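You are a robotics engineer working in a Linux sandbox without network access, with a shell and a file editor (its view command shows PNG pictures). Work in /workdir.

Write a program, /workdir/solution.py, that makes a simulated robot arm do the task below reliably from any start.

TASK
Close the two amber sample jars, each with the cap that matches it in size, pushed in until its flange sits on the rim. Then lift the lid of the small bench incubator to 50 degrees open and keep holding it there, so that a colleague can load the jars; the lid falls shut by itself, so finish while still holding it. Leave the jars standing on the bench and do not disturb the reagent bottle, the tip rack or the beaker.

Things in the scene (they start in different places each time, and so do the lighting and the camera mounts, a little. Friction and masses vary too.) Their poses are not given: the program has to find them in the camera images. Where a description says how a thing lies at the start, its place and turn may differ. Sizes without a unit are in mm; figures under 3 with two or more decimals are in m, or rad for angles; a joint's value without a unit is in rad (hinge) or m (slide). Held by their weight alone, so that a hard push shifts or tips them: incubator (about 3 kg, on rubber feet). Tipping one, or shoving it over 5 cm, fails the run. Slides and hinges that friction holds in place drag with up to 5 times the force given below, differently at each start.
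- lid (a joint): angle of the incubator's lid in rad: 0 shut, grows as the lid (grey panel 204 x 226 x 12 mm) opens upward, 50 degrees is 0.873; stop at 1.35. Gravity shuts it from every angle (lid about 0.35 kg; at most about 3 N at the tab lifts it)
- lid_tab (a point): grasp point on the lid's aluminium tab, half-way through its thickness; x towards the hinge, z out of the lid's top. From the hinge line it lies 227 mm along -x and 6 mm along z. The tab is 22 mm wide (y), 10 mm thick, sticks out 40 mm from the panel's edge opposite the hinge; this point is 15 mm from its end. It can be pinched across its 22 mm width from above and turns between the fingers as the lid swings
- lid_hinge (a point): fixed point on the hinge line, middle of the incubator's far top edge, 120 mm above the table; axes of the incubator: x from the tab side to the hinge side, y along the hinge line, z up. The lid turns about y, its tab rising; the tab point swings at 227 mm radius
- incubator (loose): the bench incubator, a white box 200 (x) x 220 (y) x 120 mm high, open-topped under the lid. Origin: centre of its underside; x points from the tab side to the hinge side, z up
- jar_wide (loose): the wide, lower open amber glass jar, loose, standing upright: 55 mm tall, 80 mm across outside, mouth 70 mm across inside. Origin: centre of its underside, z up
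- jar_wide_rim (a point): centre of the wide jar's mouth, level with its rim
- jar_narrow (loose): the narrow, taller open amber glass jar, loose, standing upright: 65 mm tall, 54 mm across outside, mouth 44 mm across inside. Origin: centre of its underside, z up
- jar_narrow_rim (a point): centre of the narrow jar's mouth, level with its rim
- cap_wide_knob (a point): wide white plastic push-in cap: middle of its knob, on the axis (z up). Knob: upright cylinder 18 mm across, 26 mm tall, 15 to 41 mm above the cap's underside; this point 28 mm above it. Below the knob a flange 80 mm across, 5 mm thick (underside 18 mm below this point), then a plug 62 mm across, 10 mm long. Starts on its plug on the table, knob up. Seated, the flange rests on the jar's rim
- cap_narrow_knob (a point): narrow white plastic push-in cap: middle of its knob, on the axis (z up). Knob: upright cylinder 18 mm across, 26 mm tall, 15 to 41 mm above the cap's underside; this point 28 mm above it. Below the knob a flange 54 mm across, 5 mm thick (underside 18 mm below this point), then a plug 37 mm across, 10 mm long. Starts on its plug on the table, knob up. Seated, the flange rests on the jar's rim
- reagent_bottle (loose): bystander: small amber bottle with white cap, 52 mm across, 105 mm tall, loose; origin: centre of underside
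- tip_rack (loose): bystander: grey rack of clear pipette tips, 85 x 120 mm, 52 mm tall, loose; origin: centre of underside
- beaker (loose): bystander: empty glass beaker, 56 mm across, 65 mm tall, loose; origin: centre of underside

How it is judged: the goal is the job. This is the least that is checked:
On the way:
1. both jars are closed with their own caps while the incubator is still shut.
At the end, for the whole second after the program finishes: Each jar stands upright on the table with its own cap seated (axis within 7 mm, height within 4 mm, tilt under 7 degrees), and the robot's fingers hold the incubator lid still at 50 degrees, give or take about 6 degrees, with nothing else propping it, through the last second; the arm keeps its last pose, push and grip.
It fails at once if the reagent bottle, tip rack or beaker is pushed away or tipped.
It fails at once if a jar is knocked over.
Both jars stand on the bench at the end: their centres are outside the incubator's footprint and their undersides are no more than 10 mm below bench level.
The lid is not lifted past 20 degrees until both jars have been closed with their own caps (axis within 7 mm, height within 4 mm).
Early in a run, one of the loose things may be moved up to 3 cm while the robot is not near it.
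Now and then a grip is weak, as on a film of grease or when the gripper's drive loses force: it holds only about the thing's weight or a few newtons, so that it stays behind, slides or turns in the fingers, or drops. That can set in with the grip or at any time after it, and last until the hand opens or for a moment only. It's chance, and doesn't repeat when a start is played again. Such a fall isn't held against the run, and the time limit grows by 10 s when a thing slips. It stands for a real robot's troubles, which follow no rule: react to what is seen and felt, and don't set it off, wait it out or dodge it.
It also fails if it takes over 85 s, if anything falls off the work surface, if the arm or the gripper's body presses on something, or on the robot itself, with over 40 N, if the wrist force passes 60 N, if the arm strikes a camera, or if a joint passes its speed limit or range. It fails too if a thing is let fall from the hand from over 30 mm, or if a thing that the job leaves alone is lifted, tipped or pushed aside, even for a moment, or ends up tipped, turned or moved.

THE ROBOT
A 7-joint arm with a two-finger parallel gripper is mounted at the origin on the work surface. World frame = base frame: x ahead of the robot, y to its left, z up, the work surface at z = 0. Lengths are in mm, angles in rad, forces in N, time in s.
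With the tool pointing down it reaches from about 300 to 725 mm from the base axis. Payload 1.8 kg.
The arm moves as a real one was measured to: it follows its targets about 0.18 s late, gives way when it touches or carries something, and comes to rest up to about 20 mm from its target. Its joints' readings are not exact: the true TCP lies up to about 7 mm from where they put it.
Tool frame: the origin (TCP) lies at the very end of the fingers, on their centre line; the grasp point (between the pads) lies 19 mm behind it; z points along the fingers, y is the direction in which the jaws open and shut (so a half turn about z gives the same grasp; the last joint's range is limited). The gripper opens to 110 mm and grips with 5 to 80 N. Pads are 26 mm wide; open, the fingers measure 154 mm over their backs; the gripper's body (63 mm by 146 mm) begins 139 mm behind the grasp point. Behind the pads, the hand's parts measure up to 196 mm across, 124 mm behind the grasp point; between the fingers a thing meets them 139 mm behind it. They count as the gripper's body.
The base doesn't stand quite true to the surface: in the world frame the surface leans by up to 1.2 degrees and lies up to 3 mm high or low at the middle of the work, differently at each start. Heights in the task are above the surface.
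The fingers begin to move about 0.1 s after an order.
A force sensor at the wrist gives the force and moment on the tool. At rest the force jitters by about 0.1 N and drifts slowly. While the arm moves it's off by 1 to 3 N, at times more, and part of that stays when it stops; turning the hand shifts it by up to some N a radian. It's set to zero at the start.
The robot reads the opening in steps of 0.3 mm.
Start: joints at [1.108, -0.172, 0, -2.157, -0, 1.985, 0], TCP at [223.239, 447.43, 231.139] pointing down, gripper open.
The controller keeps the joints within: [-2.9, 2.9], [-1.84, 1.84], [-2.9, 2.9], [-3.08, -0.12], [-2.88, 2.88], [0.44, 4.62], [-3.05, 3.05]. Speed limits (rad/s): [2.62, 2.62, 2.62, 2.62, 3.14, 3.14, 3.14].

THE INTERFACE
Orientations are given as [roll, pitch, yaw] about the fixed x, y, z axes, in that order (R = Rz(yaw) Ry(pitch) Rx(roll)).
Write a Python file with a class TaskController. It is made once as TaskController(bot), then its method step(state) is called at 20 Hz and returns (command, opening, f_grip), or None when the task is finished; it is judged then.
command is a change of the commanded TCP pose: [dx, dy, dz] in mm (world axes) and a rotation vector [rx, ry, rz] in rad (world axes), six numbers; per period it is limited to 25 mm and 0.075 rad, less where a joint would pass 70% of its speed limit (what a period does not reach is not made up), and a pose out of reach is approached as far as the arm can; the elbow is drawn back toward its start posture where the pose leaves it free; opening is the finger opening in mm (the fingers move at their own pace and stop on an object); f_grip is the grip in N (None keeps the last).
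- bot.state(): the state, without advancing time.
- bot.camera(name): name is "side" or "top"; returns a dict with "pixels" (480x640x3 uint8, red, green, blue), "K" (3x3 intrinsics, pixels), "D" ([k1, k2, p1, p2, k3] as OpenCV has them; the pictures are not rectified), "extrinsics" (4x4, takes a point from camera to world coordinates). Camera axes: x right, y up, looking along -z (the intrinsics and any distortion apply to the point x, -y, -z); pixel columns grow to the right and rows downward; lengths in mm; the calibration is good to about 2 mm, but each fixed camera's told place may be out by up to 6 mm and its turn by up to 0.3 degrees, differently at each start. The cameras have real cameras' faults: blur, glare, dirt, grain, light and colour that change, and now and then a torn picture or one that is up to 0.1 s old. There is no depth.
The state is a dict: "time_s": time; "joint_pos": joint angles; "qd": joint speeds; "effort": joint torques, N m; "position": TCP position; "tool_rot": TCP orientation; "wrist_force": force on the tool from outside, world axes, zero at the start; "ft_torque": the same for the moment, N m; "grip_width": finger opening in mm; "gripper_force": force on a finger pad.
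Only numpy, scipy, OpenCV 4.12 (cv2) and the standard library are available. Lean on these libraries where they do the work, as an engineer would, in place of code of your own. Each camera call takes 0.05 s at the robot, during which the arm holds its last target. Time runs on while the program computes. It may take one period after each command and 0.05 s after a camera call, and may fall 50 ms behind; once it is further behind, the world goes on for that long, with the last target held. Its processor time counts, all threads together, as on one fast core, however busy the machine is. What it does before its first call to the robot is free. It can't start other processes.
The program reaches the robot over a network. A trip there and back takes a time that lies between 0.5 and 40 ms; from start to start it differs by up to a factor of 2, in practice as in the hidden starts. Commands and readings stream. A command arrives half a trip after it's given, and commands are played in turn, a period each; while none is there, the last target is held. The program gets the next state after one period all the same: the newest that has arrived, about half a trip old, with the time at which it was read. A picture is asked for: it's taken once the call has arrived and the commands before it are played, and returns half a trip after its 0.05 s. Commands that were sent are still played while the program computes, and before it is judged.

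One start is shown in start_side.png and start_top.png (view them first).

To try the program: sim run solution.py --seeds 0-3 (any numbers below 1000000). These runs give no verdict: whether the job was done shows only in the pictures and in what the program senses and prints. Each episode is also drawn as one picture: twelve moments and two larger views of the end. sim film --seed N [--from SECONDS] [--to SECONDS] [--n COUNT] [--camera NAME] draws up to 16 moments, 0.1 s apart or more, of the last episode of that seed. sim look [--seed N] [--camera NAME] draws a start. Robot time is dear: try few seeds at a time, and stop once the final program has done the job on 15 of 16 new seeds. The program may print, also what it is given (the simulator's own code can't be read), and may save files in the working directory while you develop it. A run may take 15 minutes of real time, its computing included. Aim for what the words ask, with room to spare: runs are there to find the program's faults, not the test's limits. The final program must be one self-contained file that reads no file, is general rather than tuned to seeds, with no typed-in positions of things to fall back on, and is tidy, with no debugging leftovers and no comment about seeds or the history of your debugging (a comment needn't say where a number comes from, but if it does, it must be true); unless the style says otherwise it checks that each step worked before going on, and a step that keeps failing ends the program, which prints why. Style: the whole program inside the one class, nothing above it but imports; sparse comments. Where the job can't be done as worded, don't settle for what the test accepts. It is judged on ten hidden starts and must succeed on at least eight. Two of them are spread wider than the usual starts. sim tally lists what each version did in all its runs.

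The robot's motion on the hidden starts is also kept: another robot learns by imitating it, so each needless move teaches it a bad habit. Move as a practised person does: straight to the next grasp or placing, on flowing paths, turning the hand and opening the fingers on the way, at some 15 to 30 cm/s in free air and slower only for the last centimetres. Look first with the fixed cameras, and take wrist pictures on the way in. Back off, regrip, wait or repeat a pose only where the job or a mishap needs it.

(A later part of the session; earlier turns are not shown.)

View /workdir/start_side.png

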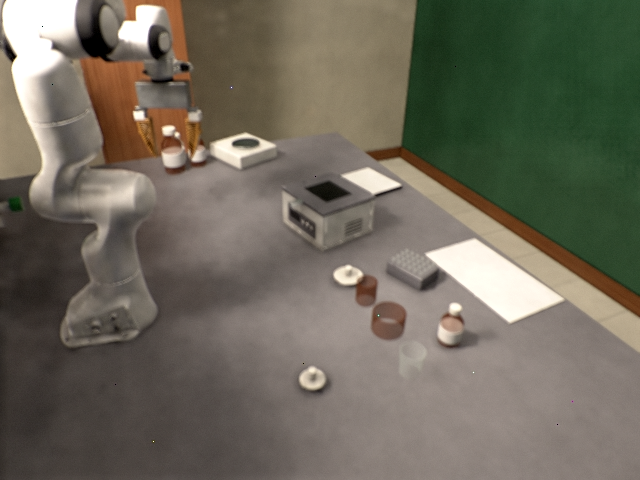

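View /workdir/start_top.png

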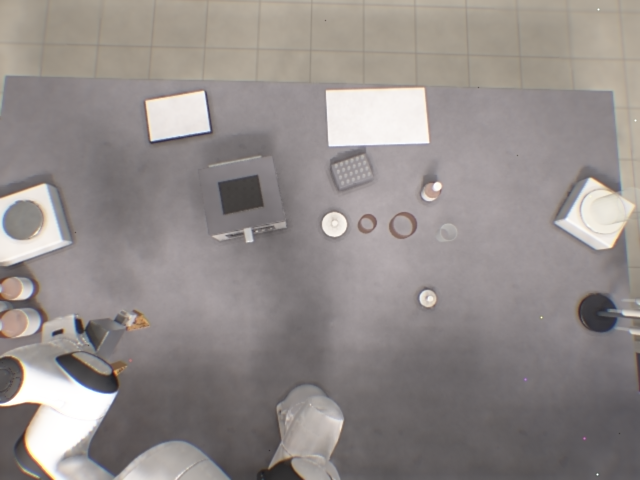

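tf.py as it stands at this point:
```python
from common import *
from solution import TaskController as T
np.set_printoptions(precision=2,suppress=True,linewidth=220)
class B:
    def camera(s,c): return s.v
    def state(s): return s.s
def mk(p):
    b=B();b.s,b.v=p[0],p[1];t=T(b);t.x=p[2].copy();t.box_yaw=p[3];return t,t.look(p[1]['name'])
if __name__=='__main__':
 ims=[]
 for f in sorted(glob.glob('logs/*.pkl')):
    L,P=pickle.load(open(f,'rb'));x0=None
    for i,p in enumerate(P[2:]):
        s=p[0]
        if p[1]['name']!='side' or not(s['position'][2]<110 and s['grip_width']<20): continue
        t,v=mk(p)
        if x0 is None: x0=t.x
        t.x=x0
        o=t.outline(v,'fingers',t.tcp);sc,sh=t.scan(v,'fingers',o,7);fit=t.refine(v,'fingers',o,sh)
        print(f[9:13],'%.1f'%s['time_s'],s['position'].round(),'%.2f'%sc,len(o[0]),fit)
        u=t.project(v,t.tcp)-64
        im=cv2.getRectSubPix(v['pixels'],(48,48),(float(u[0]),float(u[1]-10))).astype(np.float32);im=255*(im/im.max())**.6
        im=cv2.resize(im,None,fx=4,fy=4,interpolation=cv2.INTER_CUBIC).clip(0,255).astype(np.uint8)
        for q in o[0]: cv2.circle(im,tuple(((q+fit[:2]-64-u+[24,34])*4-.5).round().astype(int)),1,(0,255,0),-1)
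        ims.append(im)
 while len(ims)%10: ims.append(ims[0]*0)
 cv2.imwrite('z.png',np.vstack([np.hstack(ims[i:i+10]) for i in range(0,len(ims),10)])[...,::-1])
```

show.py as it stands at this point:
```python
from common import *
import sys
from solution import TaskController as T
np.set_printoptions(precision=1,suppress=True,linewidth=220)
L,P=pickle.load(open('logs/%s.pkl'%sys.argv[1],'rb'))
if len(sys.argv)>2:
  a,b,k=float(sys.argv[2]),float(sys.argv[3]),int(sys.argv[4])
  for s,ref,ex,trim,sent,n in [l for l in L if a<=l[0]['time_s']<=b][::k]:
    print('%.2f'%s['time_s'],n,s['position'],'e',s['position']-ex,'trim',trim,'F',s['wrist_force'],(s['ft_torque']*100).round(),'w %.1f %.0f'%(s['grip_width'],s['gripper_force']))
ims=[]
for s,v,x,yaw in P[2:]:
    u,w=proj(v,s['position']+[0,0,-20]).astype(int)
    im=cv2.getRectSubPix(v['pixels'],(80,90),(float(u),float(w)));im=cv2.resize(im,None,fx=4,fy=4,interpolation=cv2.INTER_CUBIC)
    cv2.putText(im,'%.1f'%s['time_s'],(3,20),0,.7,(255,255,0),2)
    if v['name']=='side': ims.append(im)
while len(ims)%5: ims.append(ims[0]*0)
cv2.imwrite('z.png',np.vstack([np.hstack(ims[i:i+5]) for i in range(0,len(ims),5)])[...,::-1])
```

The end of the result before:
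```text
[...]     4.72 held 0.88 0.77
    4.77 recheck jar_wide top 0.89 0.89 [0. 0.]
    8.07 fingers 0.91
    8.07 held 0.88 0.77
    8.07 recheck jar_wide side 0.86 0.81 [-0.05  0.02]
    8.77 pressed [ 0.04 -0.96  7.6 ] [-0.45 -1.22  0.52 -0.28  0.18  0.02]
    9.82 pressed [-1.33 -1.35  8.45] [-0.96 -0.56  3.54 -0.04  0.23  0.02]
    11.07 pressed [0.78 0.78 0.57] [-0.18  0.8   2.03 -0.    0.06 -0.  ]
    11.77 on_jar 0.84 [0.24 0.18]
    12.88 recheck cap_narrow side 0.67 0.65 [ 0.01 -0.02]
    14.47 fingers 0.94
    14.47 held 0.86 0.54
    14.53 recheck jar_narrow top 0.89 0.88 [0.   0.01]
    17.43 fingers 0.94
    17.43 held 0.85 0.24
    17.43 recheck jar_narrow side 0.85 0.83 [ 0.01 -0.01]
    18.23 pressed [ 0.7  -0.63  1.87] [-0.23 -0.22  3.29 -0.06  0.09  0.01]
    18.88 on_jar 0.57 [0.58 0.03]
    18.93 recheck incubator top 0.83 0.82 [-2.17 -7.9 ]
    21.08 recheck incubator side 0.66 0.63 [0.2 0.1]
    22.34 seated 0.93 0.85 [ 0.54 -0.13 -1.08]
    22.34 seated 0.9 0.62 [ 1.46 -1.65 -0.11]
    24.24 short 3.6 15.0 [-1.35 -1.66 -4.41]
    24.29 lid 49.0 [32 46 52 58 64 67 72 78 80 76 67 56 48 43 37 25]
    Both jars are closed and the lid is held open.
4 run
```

```bash
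cd /workdir; grep -A1 -E "held|fingers" last.txt | grep -E "obs|held" | paste - - - ; cat > tb.py <<'E'
from tf import *
# true cap-to-jar offsets along and across the side camera's sight, against carry geometry
for f in sorted(glob.glob('logs/*.pkl')):
    L,P=pickle.load(open(f,'rb'))
    if len(P)<6 or P[-1][0]['position'][2]<230: continue
    t,top=mk([p for p in P if p[1]['name']=='top'][-1])
    for c in t.JAR_OF:
        m=t.seated_mark(c);px=t.spot(top,c,m,4)[1];o=t.unproject(top,px,m[2]-t.on_bench(m,0)[2],m);o=t.on_bench(o,m[2])[:2]-m[:2]
        s=(m-P[1][1]['extrinsics'][:3,3])[:2];s/=np.linalg.norm(s)
        b=lambda p:np.degrees(np.arctan2(p[1],p[0]))
        print(f[9:13],c,'along %.1f across %.1f'%(o@s,o@[s[1],-s[0]]),'dbearing %.0f dr %.0f'%(b(m)-b(t.where(c)),np.hypot(*m[:2])-np.hypot(*t.where(c)[:2])),t.x[15:18],t.x[12:15]*[1,57,57])
E
python3 tb.py;  python3 show.py 20806903 7 11.3 2
```

View /workdir/z.png

```text
    5.28 obs [-1.38] 0.95	    5.28 held 0.81 0.61	    5.28 obs [ 0.37 -0.09] 0.38
    7.58 obs [-0.35] 0.56	    7.58 held 0.8 0.44	    11.53 obs [-0.02] 0.04
    11.53 held 0.84 0.79	    11.53 obs [-0.17  0.17] 0.23	    13.64 obs [-0.08] 0.21
    13.64 held 0.83 0.79	    13.64 obs [0.01 1.2 ] 1.12	    Both jars are closed and the lid is held open.
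    5.53 obs [-2.23] 1.59	    5.53 held 0.79 0.47	    5.53 obs [-1.04  0.51] 1.13
    8.23 obs [0.32] 0.39	    8.23 held 0.79 0.51	    8.23 obs [-0.61  0.84] 0.87
    11.99 obs [-0.22] 0.61	    11.99 held 0.87 0.81	    11.99 obs [ 0.41 -0.05] 0.41
    15.20 obs [-0.] 0.01	    15.20 held 0.87 0.82	    15.20 obs [ 0.33 -0.01] 0.33
    17.46 obs [-0.03] 0.09	    17.46 held 0.87 0.72	    17.46 obs [0.2  0.03] 0.2
    Both jars are closed and the lid is held open.	    4.58 obs [-1.77] 1.27	    4.58 held 0.84 0.69
    4.58 obs [0.52 0.  ] 0.5	    6.89 obs [-0.63] 1.16	    6.89 held 0.84 0.66
    6.89 obs [0.13 0.36] 0.37	    11.54 obs [0.31] 0.38	    11.54 held 0.84 0.71
    11.54 obs [0.23 0.  ] 0.22	    13.90 obs [0.31] 0.55	    13.90 held 0.84 0.69
    13.90 obs [ 0.53 -0.36] 0.58	    Both jars are closed and the lid is held open.	    4.72 obs [-2.73] 1.98
    4.72 held 0.88 0.77	    4.72 obs [ 0.36 -0.09] 0.37	    8.07 obs [-0.14] 0.1
    8.07 held 0.88 0.77	    8.07 obs [-0.02  1.24] 0.79	    14.47 obs [0.08] 0.26
    14.47 held 0.86 0.54	    14.47 obs [0.24 0.35] 0.43	    17.43 obs [-0.46] 0.81
    17.43 held 0.85 0.24	    Both jars are closed and the lid is held open.	
7552 cap_wide along 2.7 across 0.0 dbearing -26 dr 213 [-1.3   0.4  -0.38] [0.08 0.14 0.61]
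7552 cap_narrow along 4.7 across 4.7 dbearing 10 dr 142 [-1.3   0.4  -0.38] [0.08 0.14 0.61]
5103 cap_wide along 2.2 across 0.2 dbearing -13 dr 138 [-0.05 -0.13 -0.22] [0.53 0.47 0.5 ]
5103 cap_narrow along -0.6 across -0.8 dbearing 37 dr 57 [-0.05 -0.13 -0.22] [0.53 0.47 0.5 ]
0139 cap_wide along 1.3 across -0.1 dbearing 4 dr 110 [-2.75  1.52 -0.17] [-1.42 -0.47  0.01]
0139 cap_narrow along -0.2 across 0.6 dbearing 11 dr 125 [-2.75  1.52 -0.17] [-1.42 -0.47  0.01]
0214 cap_wide along 2.3 across 1.1 dbearing 9 dr 274 [-2.86  3.89 -0.14] [-0.01  0.89 -0.62]
0214 cap_narrow along -3.7 across 3.4 dbearing 28 dr -136 [-2.86  3.89 -0.14] [-0.01  0.89 -0.62]
0252 cap_wide along 4.0 across -0.4 dbearing -37 dr 166 [-2.6   1.42 -0.18] [ 0.08 -0.17 -0.21]
0252 cap_narrow along -0.5 across 2.0 dbearing 23 dr 26 [-2.6   1.42 -0.18] [ 0.08 -0.17 -0.21]
6822 cap_wide along 1.2 across 0.4 dbearing -8 dr 79 [-1.09  1.03 -0.19] [-0.34  0.67 -0.37]
6822 cap_narrow along 3.1 across 0.1 dbearing -9 dr 152 [-1.09  1.03 -0.19] [-0.34  0.67 -0.37]
6860 cap_wide along 2.5 across 0.0 dbearing -8 dr 164 [-2.11  1.02 -0.16] [ 0.93 -0.33 -0.04]
6860 cap_narrow along 3.4 across 0.5 dbearing -4 dr 188 [-2.11  1.02 -0.16] [ 0.93 -0.33 -0.04]
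6903 cap_wide along 0.4 across 0.0 dbearing -33 dr 258 [-3.05  1.46 -0.18] [0.49 0.65 0.62]
6903 cap_narrow along -0.7 across 2.1 dbearing 28 dr 159 [-3.05  1.46 -0.18] [0.49 0.65 0.62]
6927 cap_wide along 0.5 across -0.7 dbearing 6 dr 140 [-2.32  0.95 -0.28] [0.36 0.32 0.82]
6927 cap_narrow along -1.8 across -0.4 dbearing -26 dr -71 [-2.32  0.95 -0.28] [0.36 0.32 0.82]
7.02 close_jar.travel.play [ 569.8 -314.   149.5] e [-0.5 -2.2  0.5] trim [ 1.8 -2.9  1.9] F [-0.8  0.  -0.2] [-12.  -0.  -1.] w 15.1 25
7.12 close_jar.travel.play [ 578.5 -334.4  149.1] e [ 0.1 -1.3  0.2] trim [ 1.8 -2.7  1.9] F [-0.7 -0.4 -0.8] [-11.  -4.  -0.] w 15.1 25
7.22 close_jar.settle.play [ 586.1 -351.8  148.4] e [ 0.8 -0.3 -0.3] trim [ 1.7 -2.7  1.9] F [ 0.5 -0.6 -0.9] [-10.  -4.  -0.] w 15.1 25
7.32 close_jar.settle.play [ 592.1 -366.4  147.8] e [ 1.1  0.1 -0.7] trim [ 1.6 -2.7  2. ] F [0.6 0.2 0.1] [-12.  -5.  -0.] w 15.1 25
7.42 close_jar.settle.play [ 596.4 -378.2  146. ] e [ 1.2 -0.3 -0.1] trim [ 1.5 -2.7  2. ] F [-0.3 -0.9 -0.2] [-12.  -4.   0.] w 15.1 25
7.52 close_jar.settle.play [ 598.6 -386.   139.8] e [ 0.5 -0.7  0.6] trim [ 1.4 -2.6  2. ] F [ 0.3 -1.2  0.6] [-24. -16.   1.] w 15.1 25
7.62 close_jar.settle.play [ 598.1 -389.4  128. ] e [-1.4 -0.4  0.4] trim [ 1.5 -2.5  1.9] F [ 0.5  0.4 -0. ] [-8.  5.  1.] w 15.1 25
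7.72 close_jar.settle.play [ 599.3 -391.4  113.1] e [-0.7 -0.8 -0.6] trim [ 1.6 -2.4  2. ] F [ 0.9 -0.4 -1.3] [-12.  -3.   0.] w 15.1 25
7.82 close_jar.settle [ 599.3 -390.7   98. ] e [-0.9  0.4 -3. ] trim [ 1.7 -2.4  2.2] F [ 1.1  0.3 -2.6] [-8. -1.  0.] w 15.1 25
7.92 close_jar.settle [ 599.  -389.2   87.7] e [-1.3  2.1 -4.8] trim [ 1.8 -2.6  2.8] F [-0.2  0.3 -2.2] [-5.  1. -0.] w 15.1 25
8.07 close_jar.seat.press [ 599.7 -388.6   85. ] e [-0.6  2.8 -2.6] trim [ 2. -3.  3.] F [ 0.   0.1 -0.9] [-9. -4. -1.] w 15.1 25
8.17 close_jar.seat.press [ 600.3 -389.3   85.6] e [ 0.1  2.  -1.3] trim [ 2.  -3.2  3. ] F [-0.5  0.  -1.3] [-9. -0. -1.] w 15.1 25
8.27 close_jar.seat.press [ 600.7 -390.1   85.9] e [ 0.4  1.4 -0. ] trim [ 1.9 -3.4  3. ] F [ 0.1 -0.3 -0.5] [-9.  0.  1.] w 15.1 25
8.37 close_jar.seat.press [ 600.7 -390.9   84.6] e [0.6 1.  0.6] trim [ 1.9 -3.6  3. ] F [ 0.3 -0.2 -1.3] [-7.  1. -0.] w 15.1 25
8.47 close_jar.seat.press [ 600.8 -391.7   81.4] e [0.8 0.6 0.6] trim [ 1.8 -3.6  3. ] F [ 0.2  0.5 -0.4] [-8.  0. -0.] w 15.1 25
8.57 close_jar.seat.press [ 600.5 -392.    76.3] e [ 0.5  0.5 -0.2] trim [ 1.7 -3.7  3. ] F [ 0.   0.4 -0.6] [-9.  2. -0.] w 15.1 25
8.67 close_jar.seat.press.pause [ 599.9 -392.3   71.1] e [-0.1  0.2 -0.5] trim [ 1.7 -3.7  3. ] F [-0.9 -0.2  4.6] [-6. 28.  1.] w 15.1 25
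8.77 close_jar.seat.play [ 600.  -393.5   70.3] e [ 0.  -1.   3.4] trim [ 1.7 -3.7  3. ] F [-0.4 -1.2  0.5] [-28.  18.   2.] w 15.1 25
8.87 close_jar.seat.play [ 599.2 -393.3   67.7] e [-0.8 -0.7  3.3] trim [ 1.7 -3.6  3. ] F [ 0.  -0.3 -1. ] [-20.  10.   1.] w 15.1 25
8.97 close_jar.seat.play [ 598.7 -392.5   66.1] e [-1.2  0.1  0.7] trim [ 1.9 -3.5  3. ] F [-0.   0.1 -1.2] [-18.   2.   1.] w 15.1 25
9.07 close_jar.seat.play [ 599.7 -392.4   68.3] e [-0.2  0.5 -2.4] trim [ 1.9 -3.6  3. ] F [-0.6  0.2 -2.2] [-15.  12.  -0.] w 15.1 25
9.17 close_jar.seat.press [ 601.3 -392.1   74.2] e [ 1.2  0.9 -3. ] trim [ 1.8 -3.7  3. ] F [ 1.2 -0.2 -1.7] [-8.  2.  0.] w 15.1 25
9.27 close_jar.seat.press [ 603.3 -391.6   79.5] e [ 2.5  0.5 -1.8] trim [ 1.6 -3.8  3. ] F [ 0.2 -0.2 -1.2] [-11.   1.  -0.] w 15.1 25
9.37 close_jar.seat.press [ 604.7 -390.3   81. ] e [ 2.8  0.3 -1.6] trim [ 1.2 -3.8  3. ] F [-0.1 -0.1 -0.4] [-5.  3.  2.] w 15.1 25
9.47 close_jar.seat.press [ 604.7 -388.9   80.2] e [ 2.   0.6 -1.3] trim [ 1.  -3.9  3. ] F [-0.1 -0.1 -0.8] [-6. -2. -0.] w 15.1 25
9.57 close_jar.seat.press [ 603.2 -388.3   77.4] e [ 0.2  0.8 -1.1] trim [ 0.9 -4.   3. ] F [-0.   0.8 -0.6] [-7.  1. -1.] w 15.1 25
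9.67 close_jar.seat.press [ 601.8 -388.2   73.3] e [-1.3  0.7 -0.9] trim [ 1.  -4.1  3. ] F [-0.4  0.4 -0.4] [-7.  4. -0.] w 15.1 25
9.77 close_jar.seat.press.pause [ 601.5 -389.5   71. ] e [-1.7 -0.6  1.7] trim [ 1.  -4.1  3. ] F [-1.3 -0.3  4.7] [-3. 35.  3.] w 15.1 25
9.87 close_jar.seat.play [ 602.1 -390.2   71.1] e [-1.1 -1.5  5.5] trim [ 1.2 -3.9  3. ] F [-0.9  0.1  3.7] [ 0. 28.  2.] w 15.1 25
9.97 close_jar.seat.play [ 602.4 -390.2   71. ] e [-0.8 -1.4  6.4] trim [ 1.3 -3.7  3. ] F [-0.7 -0.6  4. ] [-13.  21.   1.] w 15.1 25
10.07 close_jar.seat.play [ 602.9 -390.1   72.1] e [ 0.  -1.   4.1] trim [ 1.3 -3.6  3. ] F [-0.3 -0.3 -1.1] [-11.  10.   0.] w 15.1 25
10.17 close_jar.seat.play [ 603.4 -389.    75.2] e [0.9 0.6 0.6] trim [ 1.2 -3.6  3. ] F [-0.3  0.1 -1.3] [-4.  3.  0.] w 15.1 25
10.27 close_jar.seat.press [ 603.5 -388.9   79.3] e [ 2.1  1.8 -1.1] trim [ 1.  -3.8  3. ] F [ 0.3  0.8 -0.3] [-1. -2.  0.] w 15.1 25
10.37 close_jar.seat.press [ 602.1 -391.2   81.2] e [ 2.5  1.5 -1.9] trim [ 0.7 -4.   3. ] F [-0.6  0.5 -0.6] [-2. -1.  0.] w 15.1 25
10.47 close_jar.seat.press [ 599.4 -394.6   80.8] e [ 1.4  0.1 -2.3] trim [ 0.5 -4.   3. ] F [ 0.6 -0.3 -0.9] [-13.  -1.  -0.] w 15.1 25
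10.57 close_jar.seat.press [ 596.3 -396.2   78.7] e [-0.9 -0.5 -2.2] trim [ 0.5 -4.   3. ] F [-0.4 -0.4  0.2] [-11.   7.   0.] w 15.1 25
10.67 close_jar.seat.press [ 594.9 -396.4   75.5] e [-1.9 -0.3 -1.6] trim [ 0.7 -3.9  3. ] F [-0.7  0.2 -0.1] [-9.  5. -1.] w 15.1 25
10.77 close_jar.seat.press [ 594.9 -395.5   71.4] e [-1.8  0.7 -0.8] trim [ 1. -4.  3.] F [-0.8 -0.2 -0.3] [-8.  4. -0.] w 15.1 25
10.87 close_jar.seat.press [ 595.9 -394.7   66.8] e [-0.8  1.6 -0.4] trim [ 1.1 -4.2  3. ] F [-0.1  0.3 -0.5] [-7. -0. -1.] w 15.1 25
10.97 close_jar.seat.press.pause [ 596.6 -394.6   63.1] e [-0.   1.7  0.4] trim [ 1.1 -4.3  3. ] F [-1.6  1.9 10.7] [43. 70. -0.] w 15.1 25
11.07 close_jar.release [ 597.4 -395.5   63.2] e [0.8 0.8 3.8] trim [ 1.1 -4.3  3. ] F [-0.2  0.8  2. ] [-0.  6. -0.] w 15.1 25
11.17 close_jar.release [ 597.6 -395.9   63.2] e [0.9 0.4 5.2] trim [ 1.1 -4.3  3. ] F [-0.4  0.4  2.1] [-1.  6. -1.] w 15.1 25
11.27 close_jar.play [ 597.6 -395.9   63.2] e [0.7 0.2 3.7] trim [ 1.  -4.3  2.5] F [-0.4 -0.2  0.4] [-9.  4.  0.] w 35.5 0
```

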